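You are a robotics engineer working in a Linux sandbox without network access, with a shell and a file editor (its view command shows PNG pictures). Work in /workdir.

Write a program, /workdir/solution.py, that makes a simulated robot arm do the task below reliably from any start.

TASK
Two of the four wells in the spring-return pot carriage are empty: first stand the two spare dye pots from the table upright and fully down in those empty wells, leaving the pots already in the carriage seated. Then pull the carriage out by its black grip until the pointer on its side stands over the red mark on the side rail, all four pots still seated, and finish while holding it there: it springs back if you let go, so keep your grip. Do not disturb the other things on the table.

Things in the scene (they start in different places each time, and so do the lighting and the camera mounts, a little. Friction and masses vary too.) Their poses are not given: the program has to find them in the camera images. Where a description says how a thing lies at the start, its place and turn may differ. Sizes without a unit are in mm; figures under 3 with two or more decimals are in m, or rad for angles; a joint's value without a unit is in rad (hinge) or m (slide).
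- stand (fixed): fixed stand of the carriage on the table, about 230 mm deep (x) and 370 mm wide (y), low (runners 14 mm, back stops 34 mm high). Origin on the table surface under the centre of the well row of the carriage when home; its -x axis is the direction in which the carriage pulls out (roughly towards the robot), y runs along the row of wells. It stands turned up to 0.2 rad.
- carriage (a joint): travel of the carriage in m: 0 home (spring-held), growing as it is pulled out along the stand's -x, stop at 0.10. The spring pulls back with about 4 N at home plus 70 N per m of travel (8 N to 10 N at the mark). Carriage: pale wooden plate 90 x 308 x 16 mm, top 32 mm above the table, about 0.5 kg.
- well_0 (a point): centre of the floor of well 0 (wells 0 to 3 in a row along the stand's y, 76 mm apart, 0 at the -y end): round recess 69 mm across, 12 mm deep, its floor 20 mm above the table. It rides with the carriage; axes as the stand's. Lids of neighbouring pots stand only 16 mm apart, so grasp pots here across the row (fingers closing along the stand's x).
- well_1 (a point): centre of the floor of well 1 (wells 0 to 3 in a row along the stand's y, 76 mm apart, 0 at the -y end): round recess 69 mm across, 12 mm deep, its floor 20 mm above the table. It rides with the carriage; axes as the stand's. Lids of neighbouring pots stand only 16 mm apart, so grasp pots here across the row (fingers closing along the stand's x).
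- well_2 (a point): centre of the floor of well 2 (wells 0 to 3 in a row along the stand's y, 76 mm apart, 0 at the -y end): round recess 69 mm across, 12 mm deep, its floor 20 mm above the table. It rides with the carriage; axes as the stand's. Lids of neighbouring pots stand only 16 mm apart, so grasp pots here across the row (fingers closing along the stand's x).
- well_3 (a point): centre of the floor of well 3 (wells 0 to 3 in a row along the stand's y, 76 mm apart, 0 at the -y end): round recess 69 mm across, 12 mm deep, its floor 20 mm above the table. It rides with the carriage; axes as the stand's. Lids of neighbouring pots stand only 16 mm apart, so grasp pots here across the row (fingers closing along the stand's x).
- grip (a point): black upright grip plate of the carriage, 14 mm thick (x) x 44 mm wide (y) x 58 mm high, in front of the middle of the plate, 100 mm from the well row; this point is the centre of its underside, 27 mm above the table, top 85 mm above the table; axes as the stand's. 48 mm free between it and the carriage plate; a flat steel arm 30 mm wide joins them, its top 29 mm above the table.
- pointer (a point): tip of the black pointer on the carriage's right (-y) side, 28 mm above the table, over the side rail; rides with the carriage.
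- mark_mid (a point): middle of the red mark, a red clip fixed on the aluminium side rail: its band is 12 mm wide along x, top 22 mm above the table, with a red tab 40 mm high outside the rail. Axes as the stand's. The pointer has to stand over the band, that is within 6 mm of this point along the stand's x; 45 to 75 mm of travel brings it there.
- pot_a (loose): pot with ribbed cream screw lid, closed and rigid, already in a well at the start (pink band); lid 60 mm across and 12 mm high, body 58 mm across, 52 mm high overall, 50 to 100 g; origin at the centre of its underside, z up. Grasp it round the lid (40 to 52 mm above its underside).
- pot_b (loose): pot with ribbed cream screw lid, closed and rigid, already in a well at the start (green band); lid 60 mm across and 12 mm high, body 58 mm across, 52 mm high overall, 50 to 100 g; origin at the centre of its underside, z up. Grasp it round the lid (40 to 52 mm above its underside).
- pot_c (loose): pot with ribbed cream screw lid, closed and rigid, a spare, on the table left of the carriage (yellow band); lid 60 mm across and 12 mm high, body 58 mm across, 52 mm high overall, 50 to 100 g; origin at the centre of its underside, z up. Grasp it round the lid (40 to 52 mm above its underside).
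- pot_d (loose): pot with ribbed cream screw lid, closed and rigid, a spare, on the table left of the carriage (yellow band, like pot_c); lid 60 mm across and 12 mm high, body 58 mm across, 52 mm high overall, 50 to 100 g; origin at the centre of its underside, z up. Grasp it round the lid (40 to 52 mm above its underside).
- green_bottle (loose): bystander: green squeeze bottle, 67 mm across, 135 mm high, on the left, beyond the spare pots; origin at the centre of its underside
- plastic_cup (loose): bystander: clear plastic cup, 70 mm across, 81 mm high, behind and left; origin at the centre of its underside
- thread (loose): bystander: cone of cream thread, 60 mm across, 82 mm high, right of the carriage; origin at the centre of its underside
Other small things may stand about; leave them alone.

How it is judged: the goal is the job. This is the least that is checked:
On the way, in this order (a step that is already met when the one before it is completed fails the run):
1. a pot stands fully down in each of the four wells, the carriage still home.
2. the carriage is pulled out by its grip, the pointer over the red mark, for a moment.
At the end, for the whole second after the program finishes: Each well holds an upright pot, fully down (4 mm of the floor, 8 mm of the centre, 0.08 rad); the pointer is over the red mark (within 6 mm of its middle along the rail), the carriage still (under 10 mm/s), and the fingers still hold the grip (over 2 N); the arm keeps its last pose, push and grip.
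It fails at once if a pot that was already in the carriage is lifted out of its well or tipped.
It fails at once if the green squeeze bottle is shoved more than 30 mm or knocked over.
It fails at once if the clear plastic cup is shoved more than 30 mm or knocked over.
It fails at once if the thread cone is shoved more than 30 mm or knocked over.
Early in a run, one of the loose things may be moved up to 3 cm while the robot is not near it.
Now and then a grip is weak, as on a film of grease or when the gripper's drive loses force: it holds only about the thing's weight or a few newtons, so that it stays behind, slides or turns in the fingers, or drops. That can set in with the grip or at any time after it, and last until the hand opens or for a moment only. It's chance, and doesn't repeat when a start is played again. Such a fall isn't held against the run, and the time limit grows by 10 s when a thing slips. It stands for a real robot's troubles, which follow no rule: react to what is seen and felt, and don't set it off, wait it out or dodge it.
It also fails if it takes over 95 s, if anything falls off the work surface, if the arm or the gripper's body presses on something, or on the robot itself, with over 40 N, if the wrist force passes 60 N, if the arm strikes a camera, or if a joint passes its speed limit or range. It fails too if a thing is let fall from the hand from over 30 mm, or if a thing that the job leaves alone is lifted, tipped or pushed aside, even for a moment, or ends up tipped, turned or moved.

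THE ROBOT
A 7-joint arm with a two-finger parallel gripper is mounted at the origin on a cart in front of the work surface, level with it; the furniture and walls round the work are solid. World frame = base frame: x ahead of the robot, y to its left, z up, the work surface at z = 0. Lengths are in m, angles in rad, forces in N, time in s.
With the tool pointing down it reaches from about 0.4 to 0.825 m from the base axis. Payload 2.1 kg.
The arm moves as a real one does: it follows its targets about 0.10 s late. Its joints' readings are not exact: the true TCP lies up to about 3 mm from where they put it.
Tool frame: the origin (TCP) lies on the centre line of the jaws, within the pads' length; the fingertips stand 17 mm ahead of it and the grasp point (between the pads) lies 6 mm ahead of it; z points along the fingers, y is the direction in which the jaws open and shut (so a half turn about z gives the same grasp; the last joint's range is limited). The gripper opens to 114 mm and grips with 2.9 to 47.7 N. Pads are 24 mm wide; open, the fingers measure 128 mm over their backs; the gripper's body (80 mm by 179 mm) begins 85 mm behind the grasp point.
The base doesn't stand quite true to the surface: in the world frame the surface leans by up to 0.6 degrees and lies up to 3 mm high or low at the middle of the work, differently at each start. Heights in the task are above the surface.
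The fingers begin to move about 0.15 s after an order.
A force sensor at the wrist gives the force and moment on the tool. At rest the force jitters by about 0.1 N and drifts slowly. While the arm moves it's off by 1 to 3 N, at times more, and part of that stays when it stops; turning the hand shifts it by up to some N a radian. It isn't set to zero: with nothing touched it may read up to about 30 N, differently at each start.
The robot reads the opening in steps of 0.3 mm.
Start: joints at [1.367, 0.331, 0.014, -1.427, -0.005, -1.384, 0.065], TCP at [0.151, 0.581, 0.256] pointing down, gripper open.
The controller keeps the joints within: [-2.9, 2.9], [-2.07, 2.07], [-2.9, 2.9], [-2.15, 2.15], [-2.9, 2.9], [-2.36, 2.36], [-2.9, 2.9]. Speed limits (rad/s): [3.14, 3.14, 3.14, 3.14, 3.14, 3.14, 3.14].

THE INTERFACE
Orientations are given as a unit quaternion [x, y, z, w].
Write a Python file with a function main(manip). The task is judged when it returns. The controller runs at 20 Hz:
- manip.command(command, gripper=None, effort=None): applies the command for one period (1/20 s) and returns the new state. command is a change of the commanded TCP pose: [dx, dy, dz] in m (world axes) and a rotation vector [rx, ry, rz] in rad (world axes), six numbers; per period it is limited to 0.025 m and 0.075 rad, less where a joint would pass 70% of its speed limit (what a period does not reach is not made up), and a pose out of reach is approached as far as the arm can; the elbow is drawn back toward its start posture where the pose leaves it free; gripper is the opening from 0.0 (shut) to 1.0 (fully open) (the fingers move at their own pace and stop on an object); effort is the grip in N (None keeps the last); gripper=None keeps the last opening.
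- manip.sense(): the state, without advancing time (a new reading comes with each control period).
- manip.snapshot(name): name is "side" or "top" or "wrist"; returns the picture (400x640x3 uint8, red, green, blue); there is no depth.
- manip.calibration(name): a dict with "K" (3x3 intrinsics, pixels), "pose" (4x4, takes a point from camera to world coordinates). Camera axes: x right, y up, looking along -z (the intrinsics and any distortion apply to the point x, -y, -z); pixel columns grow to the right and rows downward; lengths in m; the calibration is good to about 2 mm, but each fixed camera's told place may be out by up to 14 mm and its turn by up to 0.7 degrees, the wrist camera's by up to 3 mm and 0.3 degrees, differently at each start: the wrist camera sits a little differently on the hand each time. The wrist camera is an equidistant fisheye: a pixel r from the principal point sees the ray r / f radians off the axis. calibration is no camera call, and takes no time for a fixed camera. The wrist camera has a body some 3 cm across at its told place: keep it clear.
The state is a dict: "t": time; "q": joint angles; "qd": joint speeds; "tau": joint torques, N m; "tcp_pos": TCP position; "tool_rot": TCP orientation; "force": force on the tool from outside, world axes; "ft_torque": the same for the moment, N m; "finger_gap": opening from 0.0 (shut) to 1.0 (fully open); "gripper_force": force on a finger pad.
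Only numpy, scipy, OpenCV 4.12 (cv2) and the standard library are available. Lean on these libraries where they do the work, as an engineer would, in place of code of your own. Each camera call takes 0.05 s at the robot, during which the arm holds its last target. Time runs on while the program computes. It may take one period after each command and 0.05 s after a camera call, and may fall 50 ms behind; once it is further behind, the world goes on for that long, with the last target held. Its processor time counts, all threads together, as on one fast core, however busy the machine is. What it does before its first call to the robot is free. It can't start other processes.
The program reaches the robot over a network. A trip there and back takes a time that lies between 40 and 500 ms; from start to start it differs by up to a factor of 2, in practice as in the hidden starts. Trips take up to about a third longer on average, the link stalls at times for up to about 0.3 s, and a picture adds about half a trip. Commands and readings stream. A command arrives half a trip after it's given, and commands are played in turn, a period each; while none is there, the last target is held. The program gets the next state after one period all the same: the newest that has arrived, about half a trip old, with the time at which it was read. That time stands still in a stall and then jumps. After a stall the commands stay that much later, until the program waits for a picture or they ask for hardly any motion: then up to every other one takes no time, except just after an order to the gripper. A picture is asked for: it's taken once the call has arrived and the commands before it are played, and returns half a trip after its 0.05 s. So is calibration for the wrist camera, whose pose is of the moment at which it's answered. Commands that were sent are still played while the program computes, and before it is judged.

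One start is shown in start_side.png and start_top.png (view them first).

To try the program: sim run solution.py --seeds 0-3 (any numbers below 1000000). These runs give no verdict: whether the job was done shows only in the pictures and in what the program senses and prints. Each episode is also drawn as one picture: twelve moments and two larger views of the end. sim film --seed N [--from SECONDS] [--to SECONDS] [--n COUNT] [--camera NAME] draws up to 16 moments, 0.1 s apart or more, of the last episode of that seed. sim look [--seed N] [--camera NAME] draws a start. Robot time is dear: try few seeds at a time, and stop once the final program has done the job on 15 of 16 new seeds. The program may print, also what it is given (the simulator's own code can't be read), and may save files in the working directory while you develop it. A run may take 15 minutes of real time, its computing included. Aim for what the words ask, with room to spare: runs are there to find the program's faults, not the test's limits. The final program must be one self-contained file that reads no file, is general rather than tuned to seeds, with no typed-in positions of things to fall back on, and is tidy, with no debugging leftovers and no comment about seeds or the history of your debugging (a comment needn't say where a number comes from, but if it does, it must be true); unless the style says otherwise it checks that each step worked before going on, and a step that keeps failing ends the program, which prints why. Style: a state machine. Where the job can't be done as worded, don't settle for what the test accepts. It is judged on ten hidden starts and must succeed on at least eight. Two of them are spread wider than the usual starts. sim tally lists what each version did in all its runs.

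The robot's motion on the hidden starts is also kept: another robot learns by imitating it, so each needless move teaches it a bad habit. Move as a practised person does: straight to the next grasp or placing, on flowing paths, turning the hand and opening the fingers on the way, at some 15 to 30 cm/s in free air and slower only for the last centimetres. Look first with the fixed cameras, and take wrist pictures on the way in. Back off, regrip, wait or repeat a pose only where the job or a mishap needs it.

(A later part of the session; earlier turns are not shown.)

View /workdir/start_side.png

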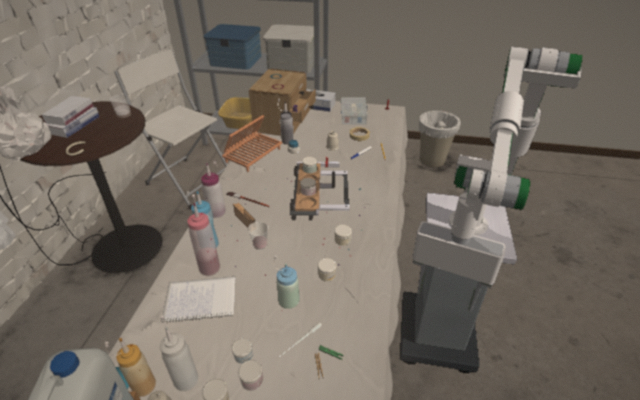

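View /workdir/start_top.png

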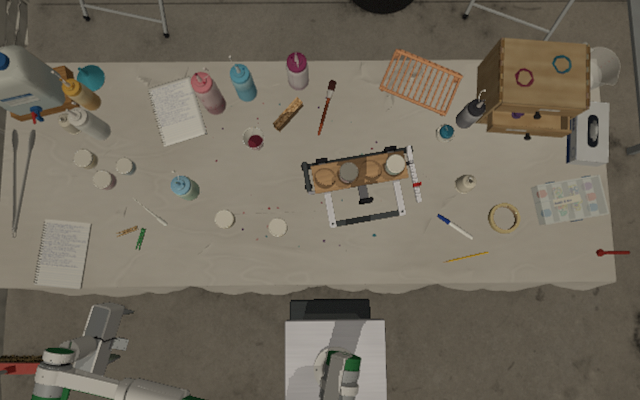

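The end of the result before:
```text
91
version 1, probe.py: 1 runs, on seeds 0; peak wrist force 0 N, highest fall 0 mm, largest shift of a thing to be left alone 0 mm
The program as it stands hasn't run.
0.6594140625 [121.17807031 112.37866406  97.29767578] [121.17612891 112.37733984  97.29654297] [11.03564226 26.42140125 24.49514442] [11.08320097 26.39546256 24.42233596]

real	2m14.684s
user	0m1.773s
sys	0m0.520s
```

```bash
cd /workdir; cat > v0.py <<'E'
import numpy as np, cv2
from scipy.spatial.transform import Rotation as R
class View:
    def __init__(s,im,K,pose,fish=False):
        s.im=im; s.K=K; s.pose=pose; s.fish=fish
        s.log=np.log(im.astype(np.float32)+8)
    def project(s,P):
        c=(P-s.pose[:3,3])@s.pose[:3,:3]*[1,-1,-1]
        xy=c[...,:2]
        if s.fish:
            r=np.linalg.norm(xy,axis=-1,keepdims=True)+1e-12
            xy=xy*np.arctan2(r,c[...,2:])/r
        else: xy=xy/c[...,2:]
        return xy*s.K[0,0]+s.K[:2,2]
    def sample(s,P,img=None):
        uv=s.project(P).astype(np.float32)
        return cv2.remap(s.log if img is None else img,uv,None,cv2.INTER_LINEAR,borderMode=cv2.BORDER_REPLICATE)
def grid(x0,x1,y0,y1,z,res):
    X,Y=np.meshgrid(np.arange(x0,x1,res),np.arange(y0,y1,res),indexing='ij')
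    return np.dstack([X,Y,np.full_like(X,z)])
def coarse(v):
    res=.004
    G=grid(.3,.95,-.5,.5,.032,res); L=v.sample(G)
    w=(L[...,0]+L[...,1])/2-L[...,2]; w=np.clip((w-np.median(w))/.3,0,1)
    u,t=np.meshgrid(np.arange(-25,26)*res,np.arange(-48,49)*res,indexing='ij')
    best=(-1,)
    for a in np.arange(-.36,.37,.02):
        x=u*np.cos(a)+t*np.sin(a); y=-u*np.sin(a)+t*np.cos(a)
        T=((abs(x)<.045)&(abs(y)<.154)).astype(np.float32)
        for i in range(4): T[np.hypot(x,y-(i-1.5)*.076)<.03]=.5
        m=cv2.matchTemplate(w,T,cv2.TM_CCOEFF_NORMED); i,j=np.unravel_index(m.argmax(),m.shape)
        if m[i,j]>best[0]: best=(m[i,j],G[i+25,j+48,:2],a)
    return best
def pots(v):
    res=.002
    G=grid(.3,.92,-.3,.75,.052,res); L=v.sample(G).mean(2)
    acc=[]
    for a in np.arange(24)*np.pi/12:
        d=np.array([np.cos(a),np.sin(a)])
        def sh(r):
            M=np.float32([[1,0,r*d[1]/res],[0,1,r*d[0]/res]])
            return cv2.warpAffine(L,M,L.shape[::-1],flags=cv2.INTER_LINEAR|cv2.WARP_INVERSE_MAP,borderMode=cv2.BORDER_REPLICATE)
        acc.append(np.clip((sh(.025)-sh(.034))/.08,-1,1))
    S=np.mean(acc,0); S=cv2.GaussianBlur(S,(0,0),1)
    out=[]
    for k in range(8):
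        i,j=np.unravel_index(S.argmax(),S.shape); out.append((S[i,j],G[i,j,:2])); cv2.circle(S,(j,i),25,-1,-1)
    return out
E
cat > t0.py <<'E'
from v0 import *
import pickle,glob,time
d=pickle.load(open(glob.glob('data/p0*.pkl')[0],'rb')); c=d['top'][1]
np.set_printoptions(precision=3,suppress=True)
for s in range(91):
    v=View(cv2.imread(f'looks/top_{s}.png')[...,::-1],c['K'],c['pose'])
    t=time.time();sc,p,a=coarse(v); P=pots(v)
    Rm=np.array([[np.cos(a),-np.sin(a)],[np.sin(a),np.cos(a)]])
    P=[(q,x) for q,x in P if not(abs(((x-p)@Rm)[0])<.05 and abs(((x-p)@Rm)[1])<.16)]
    print(s,'%.2f'%sc,p,'%.2f'%a,' '.join('%.2f%s'%k for k in P[:5]),'%.2f'%(time.time()-t))
E
python3 t0.py
```

```text
0 0.85 [ 0.564 -0.092] -0.20 0.88[0.544 0.192] 0.84[0.388 0.198] 0.63[0.618 0.748] 0.57[0.786 0.446] 0.07
1 0.85 [ 0.596 -0.052] 0.20 0.96[0.428 0.376] 0.91[0.654 0.37 ] 0.56[ 0.544 -0.196] 0.53[0.92 0.37] 0.05
2 0.85 [ 0.572 -0.036] -0.14 0.94[0.59  0.222] 0.91[0.49  0.348] 0.54[0.92  0.364] 0.54[0.784 0.464] 0.05
3 0.84 [ 0.552 -0.028] 0.04 0.85[0.626 0.36 ] 0.64[0.62  0.748] 0.60[0.546 0.266] 0.58[0.766 0.532] 0.05
4 0.83 [0.54 0.08] -0.14 0.99[0.374 0.42 ] 0.98[0.584 0.41 ] 0.57[0.478 0.1  ] 0.52[0.888 0.378] 0.05
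5 0.82 [0.636 0.12 ] -0.08 0.97[0.542 0.38 ] 0.94[0.362 0.282] 0.62[0.608 0.748] 0.53[0.92  0.366] 0.04
6 0.84 [0.604 0.032] -0.08 0.98[0.516 0.344] 0.98[0.638 0.364] 0.55[0.542 0.052] 0.55[0.92  0.346] 0.05
7 0.83 [ 0.628 -0.036] -0.10 0.98[0.414 0.406] 0.97[0.648 0.368] 0.54[0.92  0.384] 0.53[ 0.896 -0.284] 0.05
8 0.83 [0.652 0.1  ] 0.12 0.96[0.476 0.282] 0.96[0.398 0.216] 0.53[0.92  0.378] 0.51[0.592 0.078] 0.05
9 0.86 [ 0.592 -0.016] 0.10 0.97[0.56  0.318] 0.96[0.674 0.242] 0.66[0.634 0.73 ] 0.56[ 0.536 -0.018] 0.05
10 0.84 [ 0.64  -0.044] -0.12 0.91[0.588 0.348] 0.85[0.412 0.274] 0.56[ 0.548 -0.162] 0.53[0.756 0.558] 0.05
11 0.83 [0.524 0.024] -0.20 0.94[0.478 0.396] 0.94[0.338 0.314] 0.59[ 0.868 -0.28 ] 0.57[0.752 0.534] 0.05
12 0.85 [0.572 0.148] -0.16 0.97[0.484 0.348] 0.93[0.71  0.186] 0.57[0.514 0.17 ] 0.56[0.92 0.35] 0.05
13 0.83 [ 0.656 -0.04 ] -0.08 0.87[0.652 0.246] 0.86[0.462 0.19 ] 0.61[0.624 0.748] 0.57[ 0.568 -0.164] 0.05
14 0.84 [0.552 0.016] 0.16 0.95[0.426 0.33 ] 0.94[0.518 0.384] 0.56[ 0.498 -0.126] 0.55[ 0.878 -0.284] 0.05
15 0.82 [0.64 0.1 ] -0.18 0.99[0.448 0.368] 0.98[0.548 0.31 ] 0.57[0.618 0.748] 0.53[0.92  0.354] 0.05
16 0.83 [0.668 0.016] -0.06 0.96[0.504 0.23 ] 0.96[0.6   0.366] 0.63[0.628 0.74 ] 0.55[0.92  0.346] 0.05
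17 0.84 [ 0.68  -0.004] -0.04 0.96[0.402 0.226] 0.96[0.606 0.29 ] 0.57[ 0.594 -0.13 ] 0.57[0.92  0.358] 0.05
18 0.84 [ 0.608 -0.044] -0.16 0.85[0.646 0.328] 0.82[0.416 0.362] 0.61[0.614 0.732] 0.57[0.782 0.444] 0.05
19 0.85 [ 0.644 -0.04 ] -0.16 0.91[0.488 0.226] 0.90[0.498 0.316] 0.53[0.92  0.372] 0.53[0.604 0.748] 0.05
20 0.84 [ 0.6   -0.004] 0.02 0.97[0.688 0.268] 0.96[0.404 0.288] 0.68[0.878 0.424] 0.54[ 0.526 -0.134] 0.05
21 0.86 [0.608 0.088] -0.20 0.96[0.562 0.334] 0.95[0.406 0.238] 0.56[ 0.854 -0.282] 0.54[0.92  0.364] 0.05
22 0.83 [ 0.648 -0.06 ] 0.04 0.96[0.574 0.246] 0.96[0.404 0.328] 0.62[0.614 0.742] 0.56[ 0.586 -0.072] 0.05
23 0.84 [0.644 0.124] -0.20 0.95[0.536 0.438] 0.81[0.598 0.364] 0.58[0.808 0.472] 0.56[0.92  0.356] 0.55[0.788 0.548] 0.05
24 0.86 [ 0.556 -0.004] 0.00 0.99[0.414 0.326] 0.99[0.53  0.356] 0.62[0.636 0.748] 0.59[0.678 0.676] 0.05
25 0.82 [0.6   0.004] -0.08 0.96[0.522 0.338] 0.92[0.424 0.214] 0.58[0.92  0.356] 0.54[0.782 0.544] 0.54[0.806 0.464] 0.05
26 0.84 [0.66  0.036] 0.10 0.94[0.358 0.268] 0.94[0.52  0.314] 0.56[ 0.878 -0.282] 0.51[ 0.592 -0.096] 0.05
27 0.86 [0.66  0.052] -0.10 0.95[0.606 0.386] 0.94[0.378 0.346] 0.56[0.92  0.354] 0.51[0.598 0.072] 0.05
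28 0.84 [0.652 0.   ] -0.16 0.98[0.432 0.382] 0.97[0.514 0.27 ] 0.59[ 0.55  -0.114] 0.57[0.598 0.012] 0.05
29 0.85 [ 0.608 -0.124] -0.10 0.90[0.696 0.172] 0.89[0.39  0.318] 0.62[0.606 0.748] 0.53[0.746 0.53 ] 0.05
30 0.83 [ 0.624 -0.064] 0.00 0.93[0.566 0.26 ] 0.92[0.484 0.196] 0.65[0.646 0.742] 0.56[0.92  0.336] 0.55[0.784 0.52 ] 0.05
31 0.85 [ 0.664 -0.056] -0.02 0.96[0.524 0.398] 0.93[0.566 0.286] 0.56[0.92  0.362] 0.54[ 0.604 -0.044] 0.05
32 0.84 [ 0.628 -0.036] -0.08 0.99[0.424 0.392] 0.98[0.522 0.36 ] 0.58[0.66  0.698] 0.52[ 0.92  -0.186] 0.05
33 0.83 [ 0.6   -0.108] -0.08 0.98[0.538 0.35 ] 0.98[0.418 0.332] 0.69[0.592 0.732] 0.56[ 0.87  -0.282] 0.05
34 0.86 [0.6   0.064] 0.08 0.97[0.572 0.324] 0.97[0.41  0.398] 0.54[0.92  0.368] 0.51[ 0.918 -0.258] 0.05
35 0.86 [0.532 0.044] 0.16 0.95[0.698 0.242] 0.95[0.462 0.402] 0.53[0.92 0.36] 0.51[ 0.48  -0.096] 0.05
36 0.85 [ 0.62  -0.048] -0.04 0.97[0.536 0.244] 0.96[0.492 0.154] 0.65[0.606 0.736] 0.57[ 0.536 -0.172] 0.05
37 0.85 [ 0.588 -0.104] 0.06 0.97[0.478 0.286] 0.97[0.574 0.382] 0.65[0.622 0.748] 0.59[ 0.518 -0.232] 0.05
38 0.84 [ 0.584 -0.012] 0.04 0.98[0.39  0.242] 0.98[0.592 0.308] 0.63[0.61  0.748] 0.55[ 0.878 -0.282] 0.05
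39 0.85 [0.6  0.02] -0.06 0.96[0.422 0.344] 0.96[0.686 0.26 ] 0.64[0.622 0.738] 0.55[0.92  0.346] 0.05
40 0.86 [0.56  0.096] -0.20 0.95[0.402 0.352] 0.92[0.56 0.39] 0.61[0.632 0.736] 0.54[0.92  0.332] 0.05
41 0.83 [ 0.6   -0.016] 0.12 0.78[0.482 0.312] 0.78[0.34 0.31] 0.57[0.77  0.458] 0.57[0.748 0.536] 0.05
42 0.86 [0.528 0.036] 0.04 0.98[0.524 0.392] 0.98[0.608 0.272] 0.56[0.462 0.048] 0.55[ 0.456 -0.098] 0.05
43 0.84 [ 0.648 -0.072] 0.16 0.97[0.488 0.352] 0.95[0.572 0.288] 0.53[0.92  0.362] 0.51[ 0.588 -0.208] 0.04
44 0.86 [ 0.604 -0.028] 0.20 0.93[0.442 0.32 ] 0.92[0.53 0.23] 0.62[0.614 0.742] 0.57[ 0.55 -0.17] 0.54[0.9   0.346] 0.05
45 0.84 [ 0.624 -0.048] 0.12 0.93[0.38 0.28] 0.92[0.594 0.286] 0.58[0.77  0.468] 0.58[0.746 0.544] 0.04
46 0.83 [ 0.592 -0.112] 0.06 0.97[0.384 0.272] 0.96[0.656 0.286] 0.65[0.628 0.748] 0.56[0.92  0.344] 0.05
47 0.84 [0.668 0.052] -0.14 0.97[0.408 0.226] 0.95[0.616 0.324] 0.62[0.608 0.748] 0.53[0.92  0.358] 0.05
48 0.85 [0.652 0.1  ] 0.10 0.97[0.344 0.302] 0.96[0.498 0.272] 0.62[0.592 0.748] 0.59[0.586 0.076] 0.05
49 0.86 [0.588 0.02 ] 0.00 0.95[0.588 0.292] 0.94[0.358 0.418] 0.63[0.636 0.74 ] 0.55[0.92  0.332] 0.05
50 0.84 [ 0.584 -0.008] 0.18 0.89[0.522 0.278] 0.82[0.618 0.312] 0.58[0.788 0.452] 0.55[0.768 0.528] 0.05
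51 0.81 [ 0.664 -0.076] -0.12 0.99[0.582 0.348] 0.98[0.452 0.276] 0.57[0.69 0.71] 0.56[ 0.566 -0.192] 0.05
52 0.84 [ 0.548 -0.004] -0.20 0.96[0.486 0.294] 0.94[0.656 0.228] 0.55[0.782 0.468] 0.53[0.76  0.546] 0.51[0.92  0.368] 0.05
53 0.84 [0.604 0.1  ] 0.16 0.93[0.54  0.426] 0.89[0.63  0.374] 0.66[0.636 0.726] 0.58[0.776 0.51 ] 0.05
54 0.85 [0.564 0.092] 0.02 0.96[0.428 0.394] 0.96[0.534 0.356] 0.52[0.92  0.362] 0.52[0.502 0.076] 0.05
55 0.86 [ 0.62  -0.036] -0.10 0.95[0.492 0.346] 0.95[0.692 0.254] 0.58[ 0.562 -0.036] 0.54[0.916 0.382] 0.05
56 0.84 [ 0.632 -0.028] 0.10 0.95[0.442 0.392] 0.93[0.594 0.412] 0.58[ 0.566 -0.162] 0.56[0.89  0.372] 0.55[0.746 0.55 ] 0.05
57 0.85 [ 0.584 -0.124] -0.06 0.97[0.578 0.228] 0.97[0.514 0.37 ] 0.68[0.604 0.732] 0.55[ 0.498 -0.244] 0.04
58 0.86 [0.56  0.164] -0.12 0.93[0.402 0.372] 0.91[0.706 0.22 ] 0.55[0.92  0.372] 0.51[0.798 0.478] 0.05
59 0.85 [0.572 0.048] -0.04 0.98[0.438 0.33 ] 0.98[0.588 0.38 ] 0.60[0.506 0.062] 0.56[ 0.854 -0.3  ] 0.04
60 0.83 [ 0.628 -0.108] 0.18 0.96[0.654 0.268] 0.96[0.398 0.412] 0.60[0.634 0.748] 0.56[0.92  0.338] 0.05
61 0.83 [0.624 0.092] 0.10 0.97[0.516 0.348] 0.97[0.42  0.362] 0.63[0.62  0.744] 0.55[0.916 0.346] 0.05
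62 0.83 [ 0.632 -0.036] -0.08 0.98[0.342 0.286] 0.98[0.676 0.236] 0.56[ 0.572 -0.014] 0.54[0.92  0.364] 0.05
63 0.89 [0.564 0.096] 0.00 0.94[0.6  0.34] 0.91[0.342 0.28 ] 0.66[0.616 0.734] 0.52[0.912 0.342] 0.05
64 0.83 [0.66  0.048] -0.08 0.99[0.556 0.368] 0.98[0.454 0.4  ] 0.65[0.602 0.734] 0.55[0.646 0.666] 0.05
65 0.84 [ 0.556 -0.02 ] -0.10 0.96[0.534 0.414] 0.94[0.66  0.262] 0.60[ 0.468 -0.14 ] 0.53[0.76  0.546] 0.05
66 0.85 [0.64  0.088] 0.06 0.96[0.458 0.326] 0.95[0.546 0.33 ] 0.62[0.614 0.744] 0.52[0.92  0.358] 0.05
67 0.84 [ 0.544 -0.096] -0.10 0.96[0.496 0.23 ] 0.96[0.408 0.178] 0.67[0.62 0.72] 0.56[ 0.454 -0.216] 0.05
68 0.84 [ 0.548 -0.008] 0.02 0.92[0.59  0.342] 0.87[0.426 0.348] 0.57[ 0.472 -0.14 ] 0.55[0.774 0.456] 0.53[0.754 0.534] 0.05
69 0.86 [0.632 0.044] 0.10 0.94[0.636 0.316] 0.93[0.48  0.338] 0.55[ 0.566 -0.092] 0.52[0.92  0.378] 0.05
70 0.86 [ 0.536 -0.04 ] 0.16 0.96[0.506 0.4  ] 0.96[0.56  0.272] 0.56[0.92  0.368] 0.55[ 0.482 -0.178] 0.05
71 0.85 [0.604 0.08 ] 0.04 0.91[0.53 0.37] 0.87[0.366 0.318] 0.63[0.646 0.748] 0.55[ 0.532 -0.052] 0.05
72 0.84 [ 0.552 -0.02 ] -0.16 0.88[0.522 0.308] 0.88[0.39 0.24] 0.53[0.794 0.472] 0.52[ 0.454 -0.138] 0.05
73 0.86 [ 0.532 -0.036] 0.18 0.91[0.61  0.426] 0.91[0.524 0.306] 0.58[ 0.478 -0.172] 0.54[ 0.858 -0.284] 0.05
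74 0.84 [ 0.576 -0.032] 0.06 0.95[0.486 0.21 ] 0.93[0.378 0.286] 0.55[ 0.506 -0.168] 0.54[0.62  0.748] 0.05
75 0.87 [ 0.584 -0.024] 0.06 0.92[0.338 0.356] 0.87[0.634 0.352] 0.56[ 0.512 -0.152] 0.55[0.92  0.372] 0.05
76 0.83 [ 0.568 -0.012] 0.08 0.94[0.44  0.166] 0.80[0.614 0.258] 0.60[0.686 0.68 ] 0.57[0.786 0.53 ] 0.57[0.81  0.452] 0.05
77 0.82 [ 0.672 -0.076] -0.08 0.95[0.69  0.208] 0.94[0.532 0.196] 0.55[ 0.894 -0.28 ] 0.54[ 0.92  -0.226] 0.05
78 0.83 [0.588 0.044] 0.12 0.98[0.408 0.316] 0.98[0.572 0.382] 0.55[0.658 0.69 ] 0.52[0.92  0.364] 0.05
79 0.85 [0.588 0.004] -0.20 0.94[0.63  0.252] 0.93[0.422 0.404] 0.55[ 0.854 -0.282] 0.53[0.92  0.372] 0.05
80 0.85 [ 0.564 -0.04 ] 0.04 0.97[0.404 0.206] 0.92[0.622 0.25 ] 0.53[0.92  0.388] 0.51[ 0.502 -0.052] 0.05
81 0.83 [ 0.56  -0.016] 0.06 0.79[0.642 0.29 ] 0.67[0.41  0.436] 0.57[0.624 0.744] 0.57[0.77 0.53] 0.04
82 0.84 [0.612 0.004] 0.18 0.98[0.588 0.378] 0.97[0.55  0.294] 0.55[ 0.554 -0.134] 0.54[0.92 0.36] 0.05
83 0.82 [ 0.672 -0.068] -0.08 0.98[0.638 0.368] 0.98[0.488 0.206] 0.61[0.638 0.748] 0.55[0.68  0.678] 0.05
84 0.85 [ 0.604 -0.04 ] 0.12 0.98[0.494 0.384] 0.97[0.462 0.282] 0.53[ 0.542 -0.176] 0.51[0.92 0.36] 0.05
85 0.86 [0.652 0.08 ] 0.00 0.95[0.406 0.308] 0.93[0.536 0.332] 0.53[0.92  0.354] 0.53[0.768 0.534] 0.05
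86 0.82 [ 0.676 -0.088] -0.08 0.91[0.468 0.274] 0.90[0.648 0.322] 0.61[0.654 0.748] 0.56[ 0.586 -0.212] 0.53[0.794 0.524] 0.05
87 0.85 [0.616 0.036] 0.00 0.97[0.562 0.416] 0.95[0.52  0.262] 0.56[0.554 0.038] 0.55[0.92  0.372] 0.55[0.774 0.554] 0.05
88 0.83 [0.62 0.1 ] 0.06 0.89[0.434 0.386] 0.86[0.548 0.378] 0.58[0.784 0.454] 0.58[0.764 0.534] 0.05
89 0.86 [0.6   0.016] -0.20 0.96[0.332 0.358] 0.94[0.634 0.26 ] 0.54[ 0.496 -0.098] 0.51[ 0.872 -0.282] 0.05
90 0.82 [0.644 0.02 ] -0.06 0.91[0.518 0.292] 0.51[0.806 0.474] 0.51[0.92  0.362] 0.50[0.782 0.554] 0.05
```

```bash
cd /workdir; python3 -c "
import cv2,numpy as np
c=[cv2.resize(cv2.imread(f'looks/top_{s}.png')[120:270,150:450],None,fx=2.6,fy=2.6,interpolation=cv2.INTER_CUBIC) for s in (3,90,81,41,76,58)]
cv2.imwrite(f'pics/m0.png',np.vstack([np.hstack(c[2*r:2*r+2]) for r in range(3)]))
"
cat > explore.py <<'E'
import sys; sys.path.insert(0,'/workdir')
from v0 import *
import pickle,time
def rot(yaw,tilt=0):
    return R.from_euler('z',yaw)*R.from_euler('x',tilt)*R.from_matrix([[0,1,0],[1,0,0],[0,0,-1]])
def main(m):
    log=[]; st=[]
    c=m.calibration('top'); im=m.snapshot('top'); v=View(im,c['K'],c['pose'])
    log.append(('top',im,c,m.sense(),m.sense()))
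    log.append(('side',m.snapshot('side'),m.calibration('side'),m.sense(),m.sense()))
    sc,p,a=coarse(v); Rm=np.array([[np.cos(a),-np.sin(a)],[np.sin(a),np.cos(a)]])
    P=[x for q,x in pots(v) if not(abs(((x-p)@Rm)[0])<.05 and abs(((x-p)@Rm)[1])<.16)][:2]
    print(p,a,P)
    s=m.sense(); cur=[s['tcp_pos'].copy(),R.from_quat(s['tool_rot'])]
    def go(pos,r,g=None):
        p0,r0=cur; d=np.array(pos)-p0; w=(r*r0.inv()).as_rotvec()
        n=int(20*max(.5,np.linalg.norm(d)/.18,np.linalg.norm(w)/.6)); u=np.linspace(0,1,n+1); u=10*u**3-15*u**4+6*u**5
        for k,du in enumerate(np.diff(u)):
            s=m.command(np.r_[d*du,w*du],gripper=g); st.append((p0+d*u[k+1],s))
        cur[:]=[np.array(pos),r]
    def pic(name):
        t0=m.sense()['t']; im=m.snapshot('wrist'); s=m.sense(); c=m.calibration('wrist'); s2=m.sense()
        log.append((name,im,c,s,s2)); print(name,t0,s['t'],s2['t'],(s['tcp_pos']-cur[0])*1e3,(s2['tcp_pos']-cur[0])*1e3,s2['force'],s2['q'].round(2))
    pic('start')
    go([*P[0],.2],rot(a),.8); pic('pot_hi')
    go([*P[0],.13],rot(a)); pic('pot_lo')
    W=lambda x,y,z:[*(p+Rm@[x,y]),z]
    go(W(0,.114,.15),rot(a),.53); pic('w3')
    go(W(0,-.038,.15),rot(a)); pic('w1')
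    go(W(0,-.114,.15),rot(a)); pic('w0')
    go(W(-.1,0,.15),rot(a),.4); pic('grip')
    go(W(-.1,0,.13),rot(a,-.35),0); pic('griptilt')
    log.append(('top2',m.snapshot('top'),m.calibration('top'),m.sense(),m.sense()))
    pickle.dump((log,st),open(f'/workdir/data/e_{p[0]:.3f}.pkl','wb'))
E
sim run explore.py --seeds 23
```

View /workdir/pics/m0.png

```text
seed 23: ran (11.53 s, 0.08 s of it while the program computed)
  peaks (forces smoothed over 0.04 s; joint_speed as a share of its limit): {'wrist_N': 2.15, 'joint_speed': 0.3}
  printed:
    [0.624 0.084] -0.1599999999999998 [array([0.506, 0.4  ]), array([0.57 , 0.326])]
    start 0.4417 0.6417 0.75 [ 0.00806484 -0.00383851 -0.0012184 ] [-0.00950529  0.00096219 -0.00237656] [-11.0277664    6.64071181  -1.17947247] [ 1.37  0.33  0.02 -1.43 -0.   -1.38  0.07]
    pot_hi 2.9583 3.1833 3.2917 [ 1.52553383 -1.42582856  0.39430209] [ 1.47134707 -1.20846049  0.3518991 ] [-11.01502072   7.48664349  -1.0534231 ] [ 0.77  0.46 -0.07 -1.37  0.03 -1.31 -0.71]
    pot_lo 3.7917 4.0083 4.1083 [ 2.43877226 -1.01815181  1.18723033] [ 2.74442544 -1.02464009  0.86559908] [-11.26245738   7.61554571  -0.46366177] [ 0.76  0.51 -0.06 -1.46  0.02 -1.17 -0.7 ]
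    w3 5.4583 5.6917 5.7917 [ 1.35584977 -1.94110662  0.27771881] [ 1.45614232 -1.31501305  0.22062711] [-11.27414615   7.90290672  -1.13395476] [ 0.39  0.55 -0.05 -1.36  0.02 -1.23 -1.08]
    w1 6.575 6.825 6.9333 [ 1.60334283 -2.99300516  0.05614789] [ 2.96846579  1.96177335 -0.17882054] [-10.64000962   7.10931724  -0.93422009] [ 0.2   0.45 -0.08 -1.51  0.04 -1.18 -1.3 ]
    w0 7.4083 7.85 7.95 [-0.30641285 -6.13745477  0.72703842] [2.66621814 2.25484799 0.15895528] [-10.59927887  10.85573889  -1.18798363] [ 0.09  0.43 -0.09 -1.54  0.04 -1.17 -1.43]
    grip 8.75 8.9667 9.0833 [ 1.02589621 -0.66805991  0.66992362] [ 1.42093157 -1.29881319  0.51659414] [-10.62795043   7.04127812  -1.03128573] [ 0.3   0.28 -0.05 -1.74  0.01 -1.11 -1.16]
    griptilt 9.6333 9.8667 9.975 [ 1.22132574  0.25102705 -0.47687123] [ 1.94172676 -2.01448249  0.40088865] [-11.72047224   7.74487355  -2.29558145] [ 0.48  0.41 -0.07 -1.69 -0.28 -1.25 -0.88]
seed 23 drawn, picture: /workdir/pics/film_2_23.png
1 run
```

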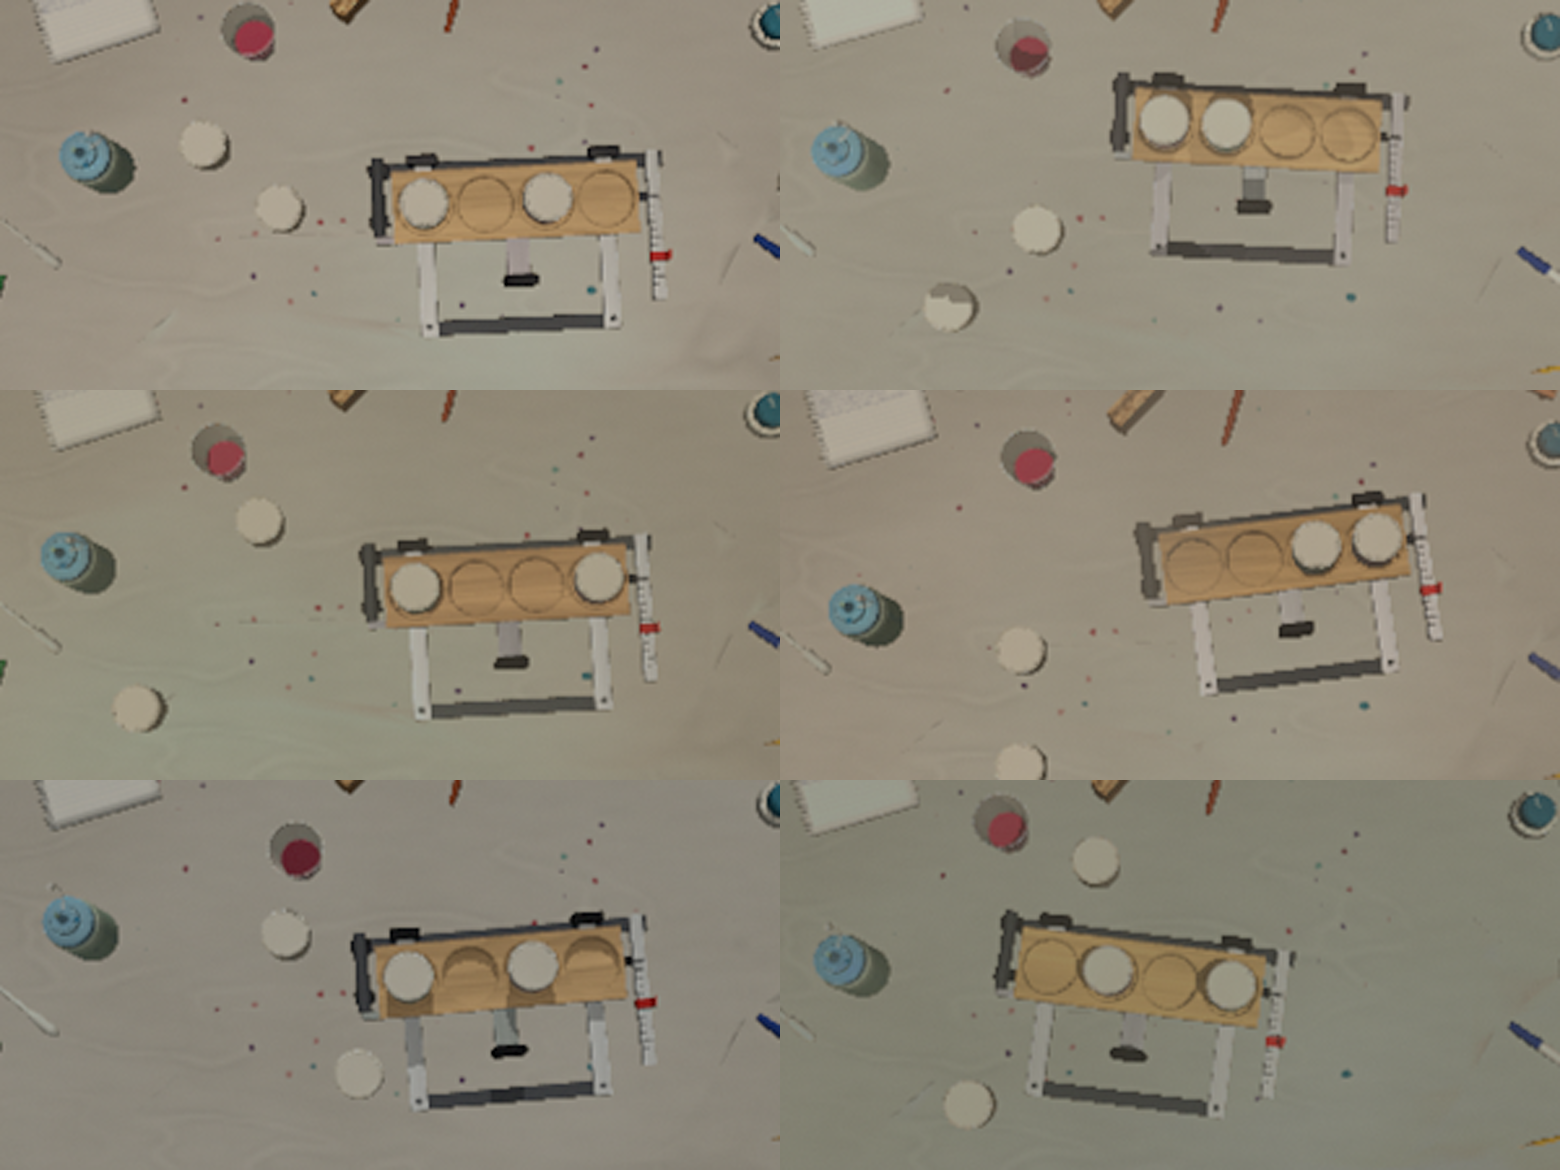

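```bash
cd /workdir; python3 -c "
import cv2,numpy as np,pickle,glob
from scipy.spatial.transform import Rotation as R
np.set_printoptions(precision=4,suppress=True,linewidth=150)
log,st=pickle.load(open(glob.glob('data/e_*')[0],'rb'))
c=[l[1][...,::-1] for l in log[3:]]
cv2.imwrite('pics/m0.png',np.vstack([np.hstack(c[2*r:2*r+2]) for r in range(4)]))
for n,im,c,s,s2 in log[2:-1]:
  for ss in (s,s2):
    r=R.from_quat(ss['tool_rot']); print(n,r.inv().apply(c['pose'][:3,3]-ss['tcp_pos']),(r.inv()*R.from_matrix(c['pose'][:3,:3])).as_rotvec())
for p,s in st[::2]: print('%.3f'%s['t'],p,s['tcp_pos'],s['force'].round(1),'%.3f'%s['finger_gap'])
"
```

View /workdir/pics/m0.png

View /workdir/pics/film_2_23.png

```text
start [ 0.0801 -0.023  -0.163 ] [2.0737 2.0751 0.2853]
start [ 0.0801 -0.023  -0.163 ] [2.0736 2.0751 0.2853]
pot_hi [ 0.0803 -0.0231 -0.1629] [2.0741 2.0744 0.2853]
pot_hi [ 0.0801 -0.023  -0.163 ] [2.0736 2.0751 0.2853]
pot_lo [ 0.08   -0.0228 -0.1627] [2.0733 2.0756 0.2835]
pot_lo [ 0.0801 -0.023  -0.1629] [2.0736 2.0751 0.2852]
w3 [ 0.0807 -0.0231 -0.1629] [2.0747 2.0741 0.2849]
w3 [ 0.0801 -0.023  -0.163 ] [2.0736 2.0751 0.2853]
w1 [ 0.0845 -0.0238 -0.163 ] [2.08  2.069 0.276]
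w1 [ 0.0802 -0.0231 -0.1629] [2.0738 2.0752 0.286 ]
w0 [ 0.0872 -0.0237 -0.1629] [2.0917 2.0594 0.2689]
w0 [ 0.0801 -0.023  -0.163 ] [2.0736 2.0751 0.2853]
grip [ 0.0796 -0.0226 -0.1628] [2.072  2.0763 0.2843]
grip [ 0.0802 -0.023  -0.163 ] [2.0738 2.075  0.2854]
griptilt [ 0.0785 -0.0214 -0.1628] [2.0666 2.0795 0.2901]
griptilt [ 0.0801 -0.023  -0.163 ] [2.0736 2.0751 0.2853]
0.808 [0.1494 0.5823 0.2553] [0.1493 0.5823 0.2553] [-10.8   6.6  -1.3] 1.000
0.908 [0.1504 0.5818 0.2551] [0.1494 0.5823 0.2553] [-10.9   6.8  -1.1] 1.000
1.000 [0.1537 0.5801 0.2546] [0.1494 0.5823 0.2553] [-11.2   6.6  -1. ] 1.000
1.108 [0.1605 0.5766 0.2535] [0.1497 0.5822 0.2555] [-11.4   6.8  -1.3] 0.927
1.208 [0.1713 0.5711 0.2519] [0.1518 0.5815 0.2563] [-11.3   7.2  -1.4] 0.826
1.308 [0.1863 0.5635 0.2495] [0.1602 0.5774 0.2555] [-11.5   7.5  -0.3] 0.804
1.417 [0.2054 0.5537 0.2466] [0.1728 0.5706 0.2531] [-12.2   6.3  -0.2] 0.801
1.508 [0.2283 0.542  0.243 ] [0.1871 0.5631 0.2506] [-9.3  6.9 -0.8] 0.801
1.608 [0.2543 0.5287 0.239 ] [0.2062 0.5534 0.2477] [-10.6   5.9  -0.2] 0.801
1.708 [0.2826 0.5142 0.2346] [0.2286 0.5421 0.2444] [-12.1   7.3   0. ] 0.801
1.808 [0.3125 0.4989 0.23  ] [0.2525 0.5299 0.2411] [-11.2   6.3  -0.8] 0.801
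1.917 [0.3429 0.4834 0.2253] [0.2833 0.5142 0.2384] [-11.8   7.4  -2.5] 0.801
2.008 [0.3727 0.4681 0.2207] [0.3107 0.5001 0.2345] [-12.    5.3  -2.3] 0.801
2.108 [0.4011 0.4536 0.2163] [0.3401 0.4828 0.2282] [-11.6   5.7  -1.1] 0.801
2.208 [0.4271 0.4403 0.2122] [0.3697 0.4663 0.2229] [-11.    7.   -1.2] 0.801
2.308 [0.45   0.4286 0.2087] [0.3998 0.4511 0.2185] [-9.7  7.1  0.5] 0.801
2.408 [0.4691 0.4189 0.2057] [0.426  0.4373 0.2144] [-11.9   9.5  -2.4] 0.801
2.508 [0.4841 0.4112 0.2034] [0.4492 0.4253 0.2108] [-10.8   7.6  -1.6] 0.801
2.608 [0.4948 0.4057 0.2017] [0.4692 0.4145 0.2078] [-10.2   7.4  -2.2] 0.801
2.708 [0.5016 0.4022 0.2007] [0.4856 0.4058 0.2055] [-10.8   7.4  -0.3] 0.801
2.808 [0.505  0.4005 0.2002] [0.4965 0.4013 0.2034] [-10.4   7.3  -0.8] 0.801
2.908 [0.506 0.4   0.2  ] [0.5031 0.3991 0.2018] [-9.9  7.2 -1.2] 0.801
3.342 [0.506  0.4    0.1994] [0.5075 0.3988 0.2003] [-11.    7.6  -0.8] 0.801
3.442 [0.506  0.4    0.1886] [0.5075 0.3988 0.2003] [-11.    7.6  -0.9] 0.801
3.542 [0.506 0.4   0.165] [0.508  0.3988 0.1997] [-11.2   8.   -0.1] 0.801
3.642 [0.506  0.4    0.1414] [0.5097 0.3999 0.188 ] [-11.2   6.9   0.5] 0.801
3.742 [0.506  0.4    0.1306] [0.5097 0.4    0.1644] [-11.9   7.3  -0.7] 0.801
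4.158 [0.5061 0.3999 0.13  ] [0.5087 0.399  0.1307] [-10.9   7.4  -0.5] 0.801
4.258 [0.5076 0.3977 0.1302] [0.5085 0.3988 0.1305] [-11.1   7.7  -1. ] 0.801
4.358 [0.5124 0.3904 0.1309] [0.5084 0.3985 0.1301] [-11.2   7.5  -0.7] 0.801
4.458 [0.5215 0.3769 0.1323] [0.5089 0.3972 0.1296] [-11.6   7.3  -1.2] 0.725
4.558 [0.5346 0.3573 0.1342] [0.5127 0.3909 0.1291] [-11.9   7.3  -1.3] 0.612
4.658 [0.551  0.3328 0.1366] [0.5208 0.379  0.1305] [-11.8   8.6  -2. ] 0.542
4.758 [0.5694 0.3053 0.1393] [0.5331 0.36   0.1322] [-11.3   8.1   0.7] 0.531
4.858 [0.5881 0.2773 0.1421] [0.5477 0.3349 0.1332] [-12.2   9.6  -2.7] 0.529
4.950 [0.6057 0.251  0.1446] [0.5646 0.3099 0.1369] [-12.8   7.3   0.3] 0.529
5.033 [0.6206 0.2287 0.1468] [0.5808 0.2863 0.1409] [-9.3  9.7 -0. ] 0.529
5.158 [0.6318 0.2121 0.1485] [0.6041 0.2503 0.1446] [-11.6   6.5  -0.9] 0.529
5.242 [0.6387 0.2018 0.1495] [0.6171 0.2303 0.1466] [-10.6   6.7  -2.5] 0.529
5.358 [0.6417 0.1973 0.1499] [0.6312 0.2079 0.1487] [-10.8   8.   -0.9] 0.529
5.458 [0.6422 0.1965 0.15  ] [0.639  0.197  0.1499] [-9.9  6.6 -1.9] 0.529
5.892 [0.6418 0.1941 0.15  ] [0.6438 0.195  0.1502] [-11.2   7.6  -1.1] 0.529
5.992 [0.6397 0.181  0.15  ] [0.6439 0.1951 0.1502] [-11.    7.8  -0.9] 0.529
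6.075 [0.6355 0.1552 0.15  ] [0.6441 0.1948 0.15  ] [-10.5   8.2  -0.3] 0.529
6.192 [0.6301 0.1215 0.15  ] [0.6418 0.1842 0.1487] [-9.9  7.5 -0.2] 0.529
6.292 [0.6246 0.0878 0.15  ] [0.6378 0.1619 0.1487] [-12.3  10.   -1.4] 0.529
6.392 [0.6205 0.062  0.15  ] [0.6333 0.1279 0.1493] [-8.4  7.   0.2] 0.529
6.483 [0.6183 0.0489 0.15  ] [0.6288 0.0948 0.1496] [-11.6   8.8  -1.9] 0.529
6.575 [0.6179 0.0465 0.15  ] [0.6244 0.0647 0.1501] [-11.2   5.5  -0.1] 0.529
7.033 [0.6172 0.0421 0.15  ] [0.6213 0.0463 0.15  ] [-10.8   7.4  -1.7] 0.529
7.058 [0.6141 0.0227 0.15  ] [0.6212 0.0456 0.15  ] [-10.4   6.9  -1.4] 0.529
7.058 [ 0.6097 -0.0047  0.15  ] [0.6212 0.0456 0.15  ] [-10.4   6.9  -1.4] 0.529
7.333 [ 0.6065 -0.0242  0.15  ] [0.6194 0.0398 0.1503] [-10.8   6.   -1.1] 0.529
7.408 [ 0.6058 -0.0285  0.15  ] [0.6194 0.0403 0.1502] [-10.2   8.1  -1.5] 0.529
8.050 [ 0.6045 -0.0265  0.15  ] [ 0.6082 -0.0284  0.1501] [-10.4   7.8  -1.8] 0.529
8.150 [ 0.5975 -0.0152  0.15  ] [ 0.6075 -0.0291  0.1502] [-10.8   7.7  -0.7] 0.529
8.258 [0.5837 0.0068 0.15  ] [ 0.6055 -0.0281  0.1502] [-11.    7.7  -0.7] 0.496
8.350 [0.5656 0.0357 0.15  ] [ 0.6004 -0.0208  0.15  ] [-9.4  6.5 -1.3] 0.421
8.442 [0.5474 0.0646 0.15  ] [ 0.5889 -0.002   0.1501] [-10.8   5.9  -0.4] 0.403
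8.542 [0.5336 0.0866 0.15  ] [0.572  0.0264 0.1504] [-11.    7.8  -1.1] 0.401
8.642 [0.5266 0.0979 0.15  ] [0.5539 0.057  0.1506] [-9.9  7.7 -0.7] 0.401
8.750 [0.5253 0.0999 0.15  ] [0.5355 0.0842 0.1508] [-13.    6.7  -0.9] 0.401
9.183 [0.5253 0.0999 0.1491] [0.5271 0.0977 0.1505] [-11.    7.6  -1.4] 0.401
9.283 [0.5253 0.0999 0.1449] [0.5272 0.0979 0.1505] [-10.8   7.8  -1.3] 0.401
9.375 [0.5253 0.0999 0.1383] [0.5277 0.0949 0.1502] [-10.2   6.8   0.2] 0.390
9.492 [0.5253 0.0999 0.1326] [0.5254 0.0907 0.1452] [-11.8   6.5  -2.2] 0.280
9.583 [0.5253 0.0999 0.1301] [0.5276 0.095  0.1389] [-10.    7.   -1.5] 0.174
```

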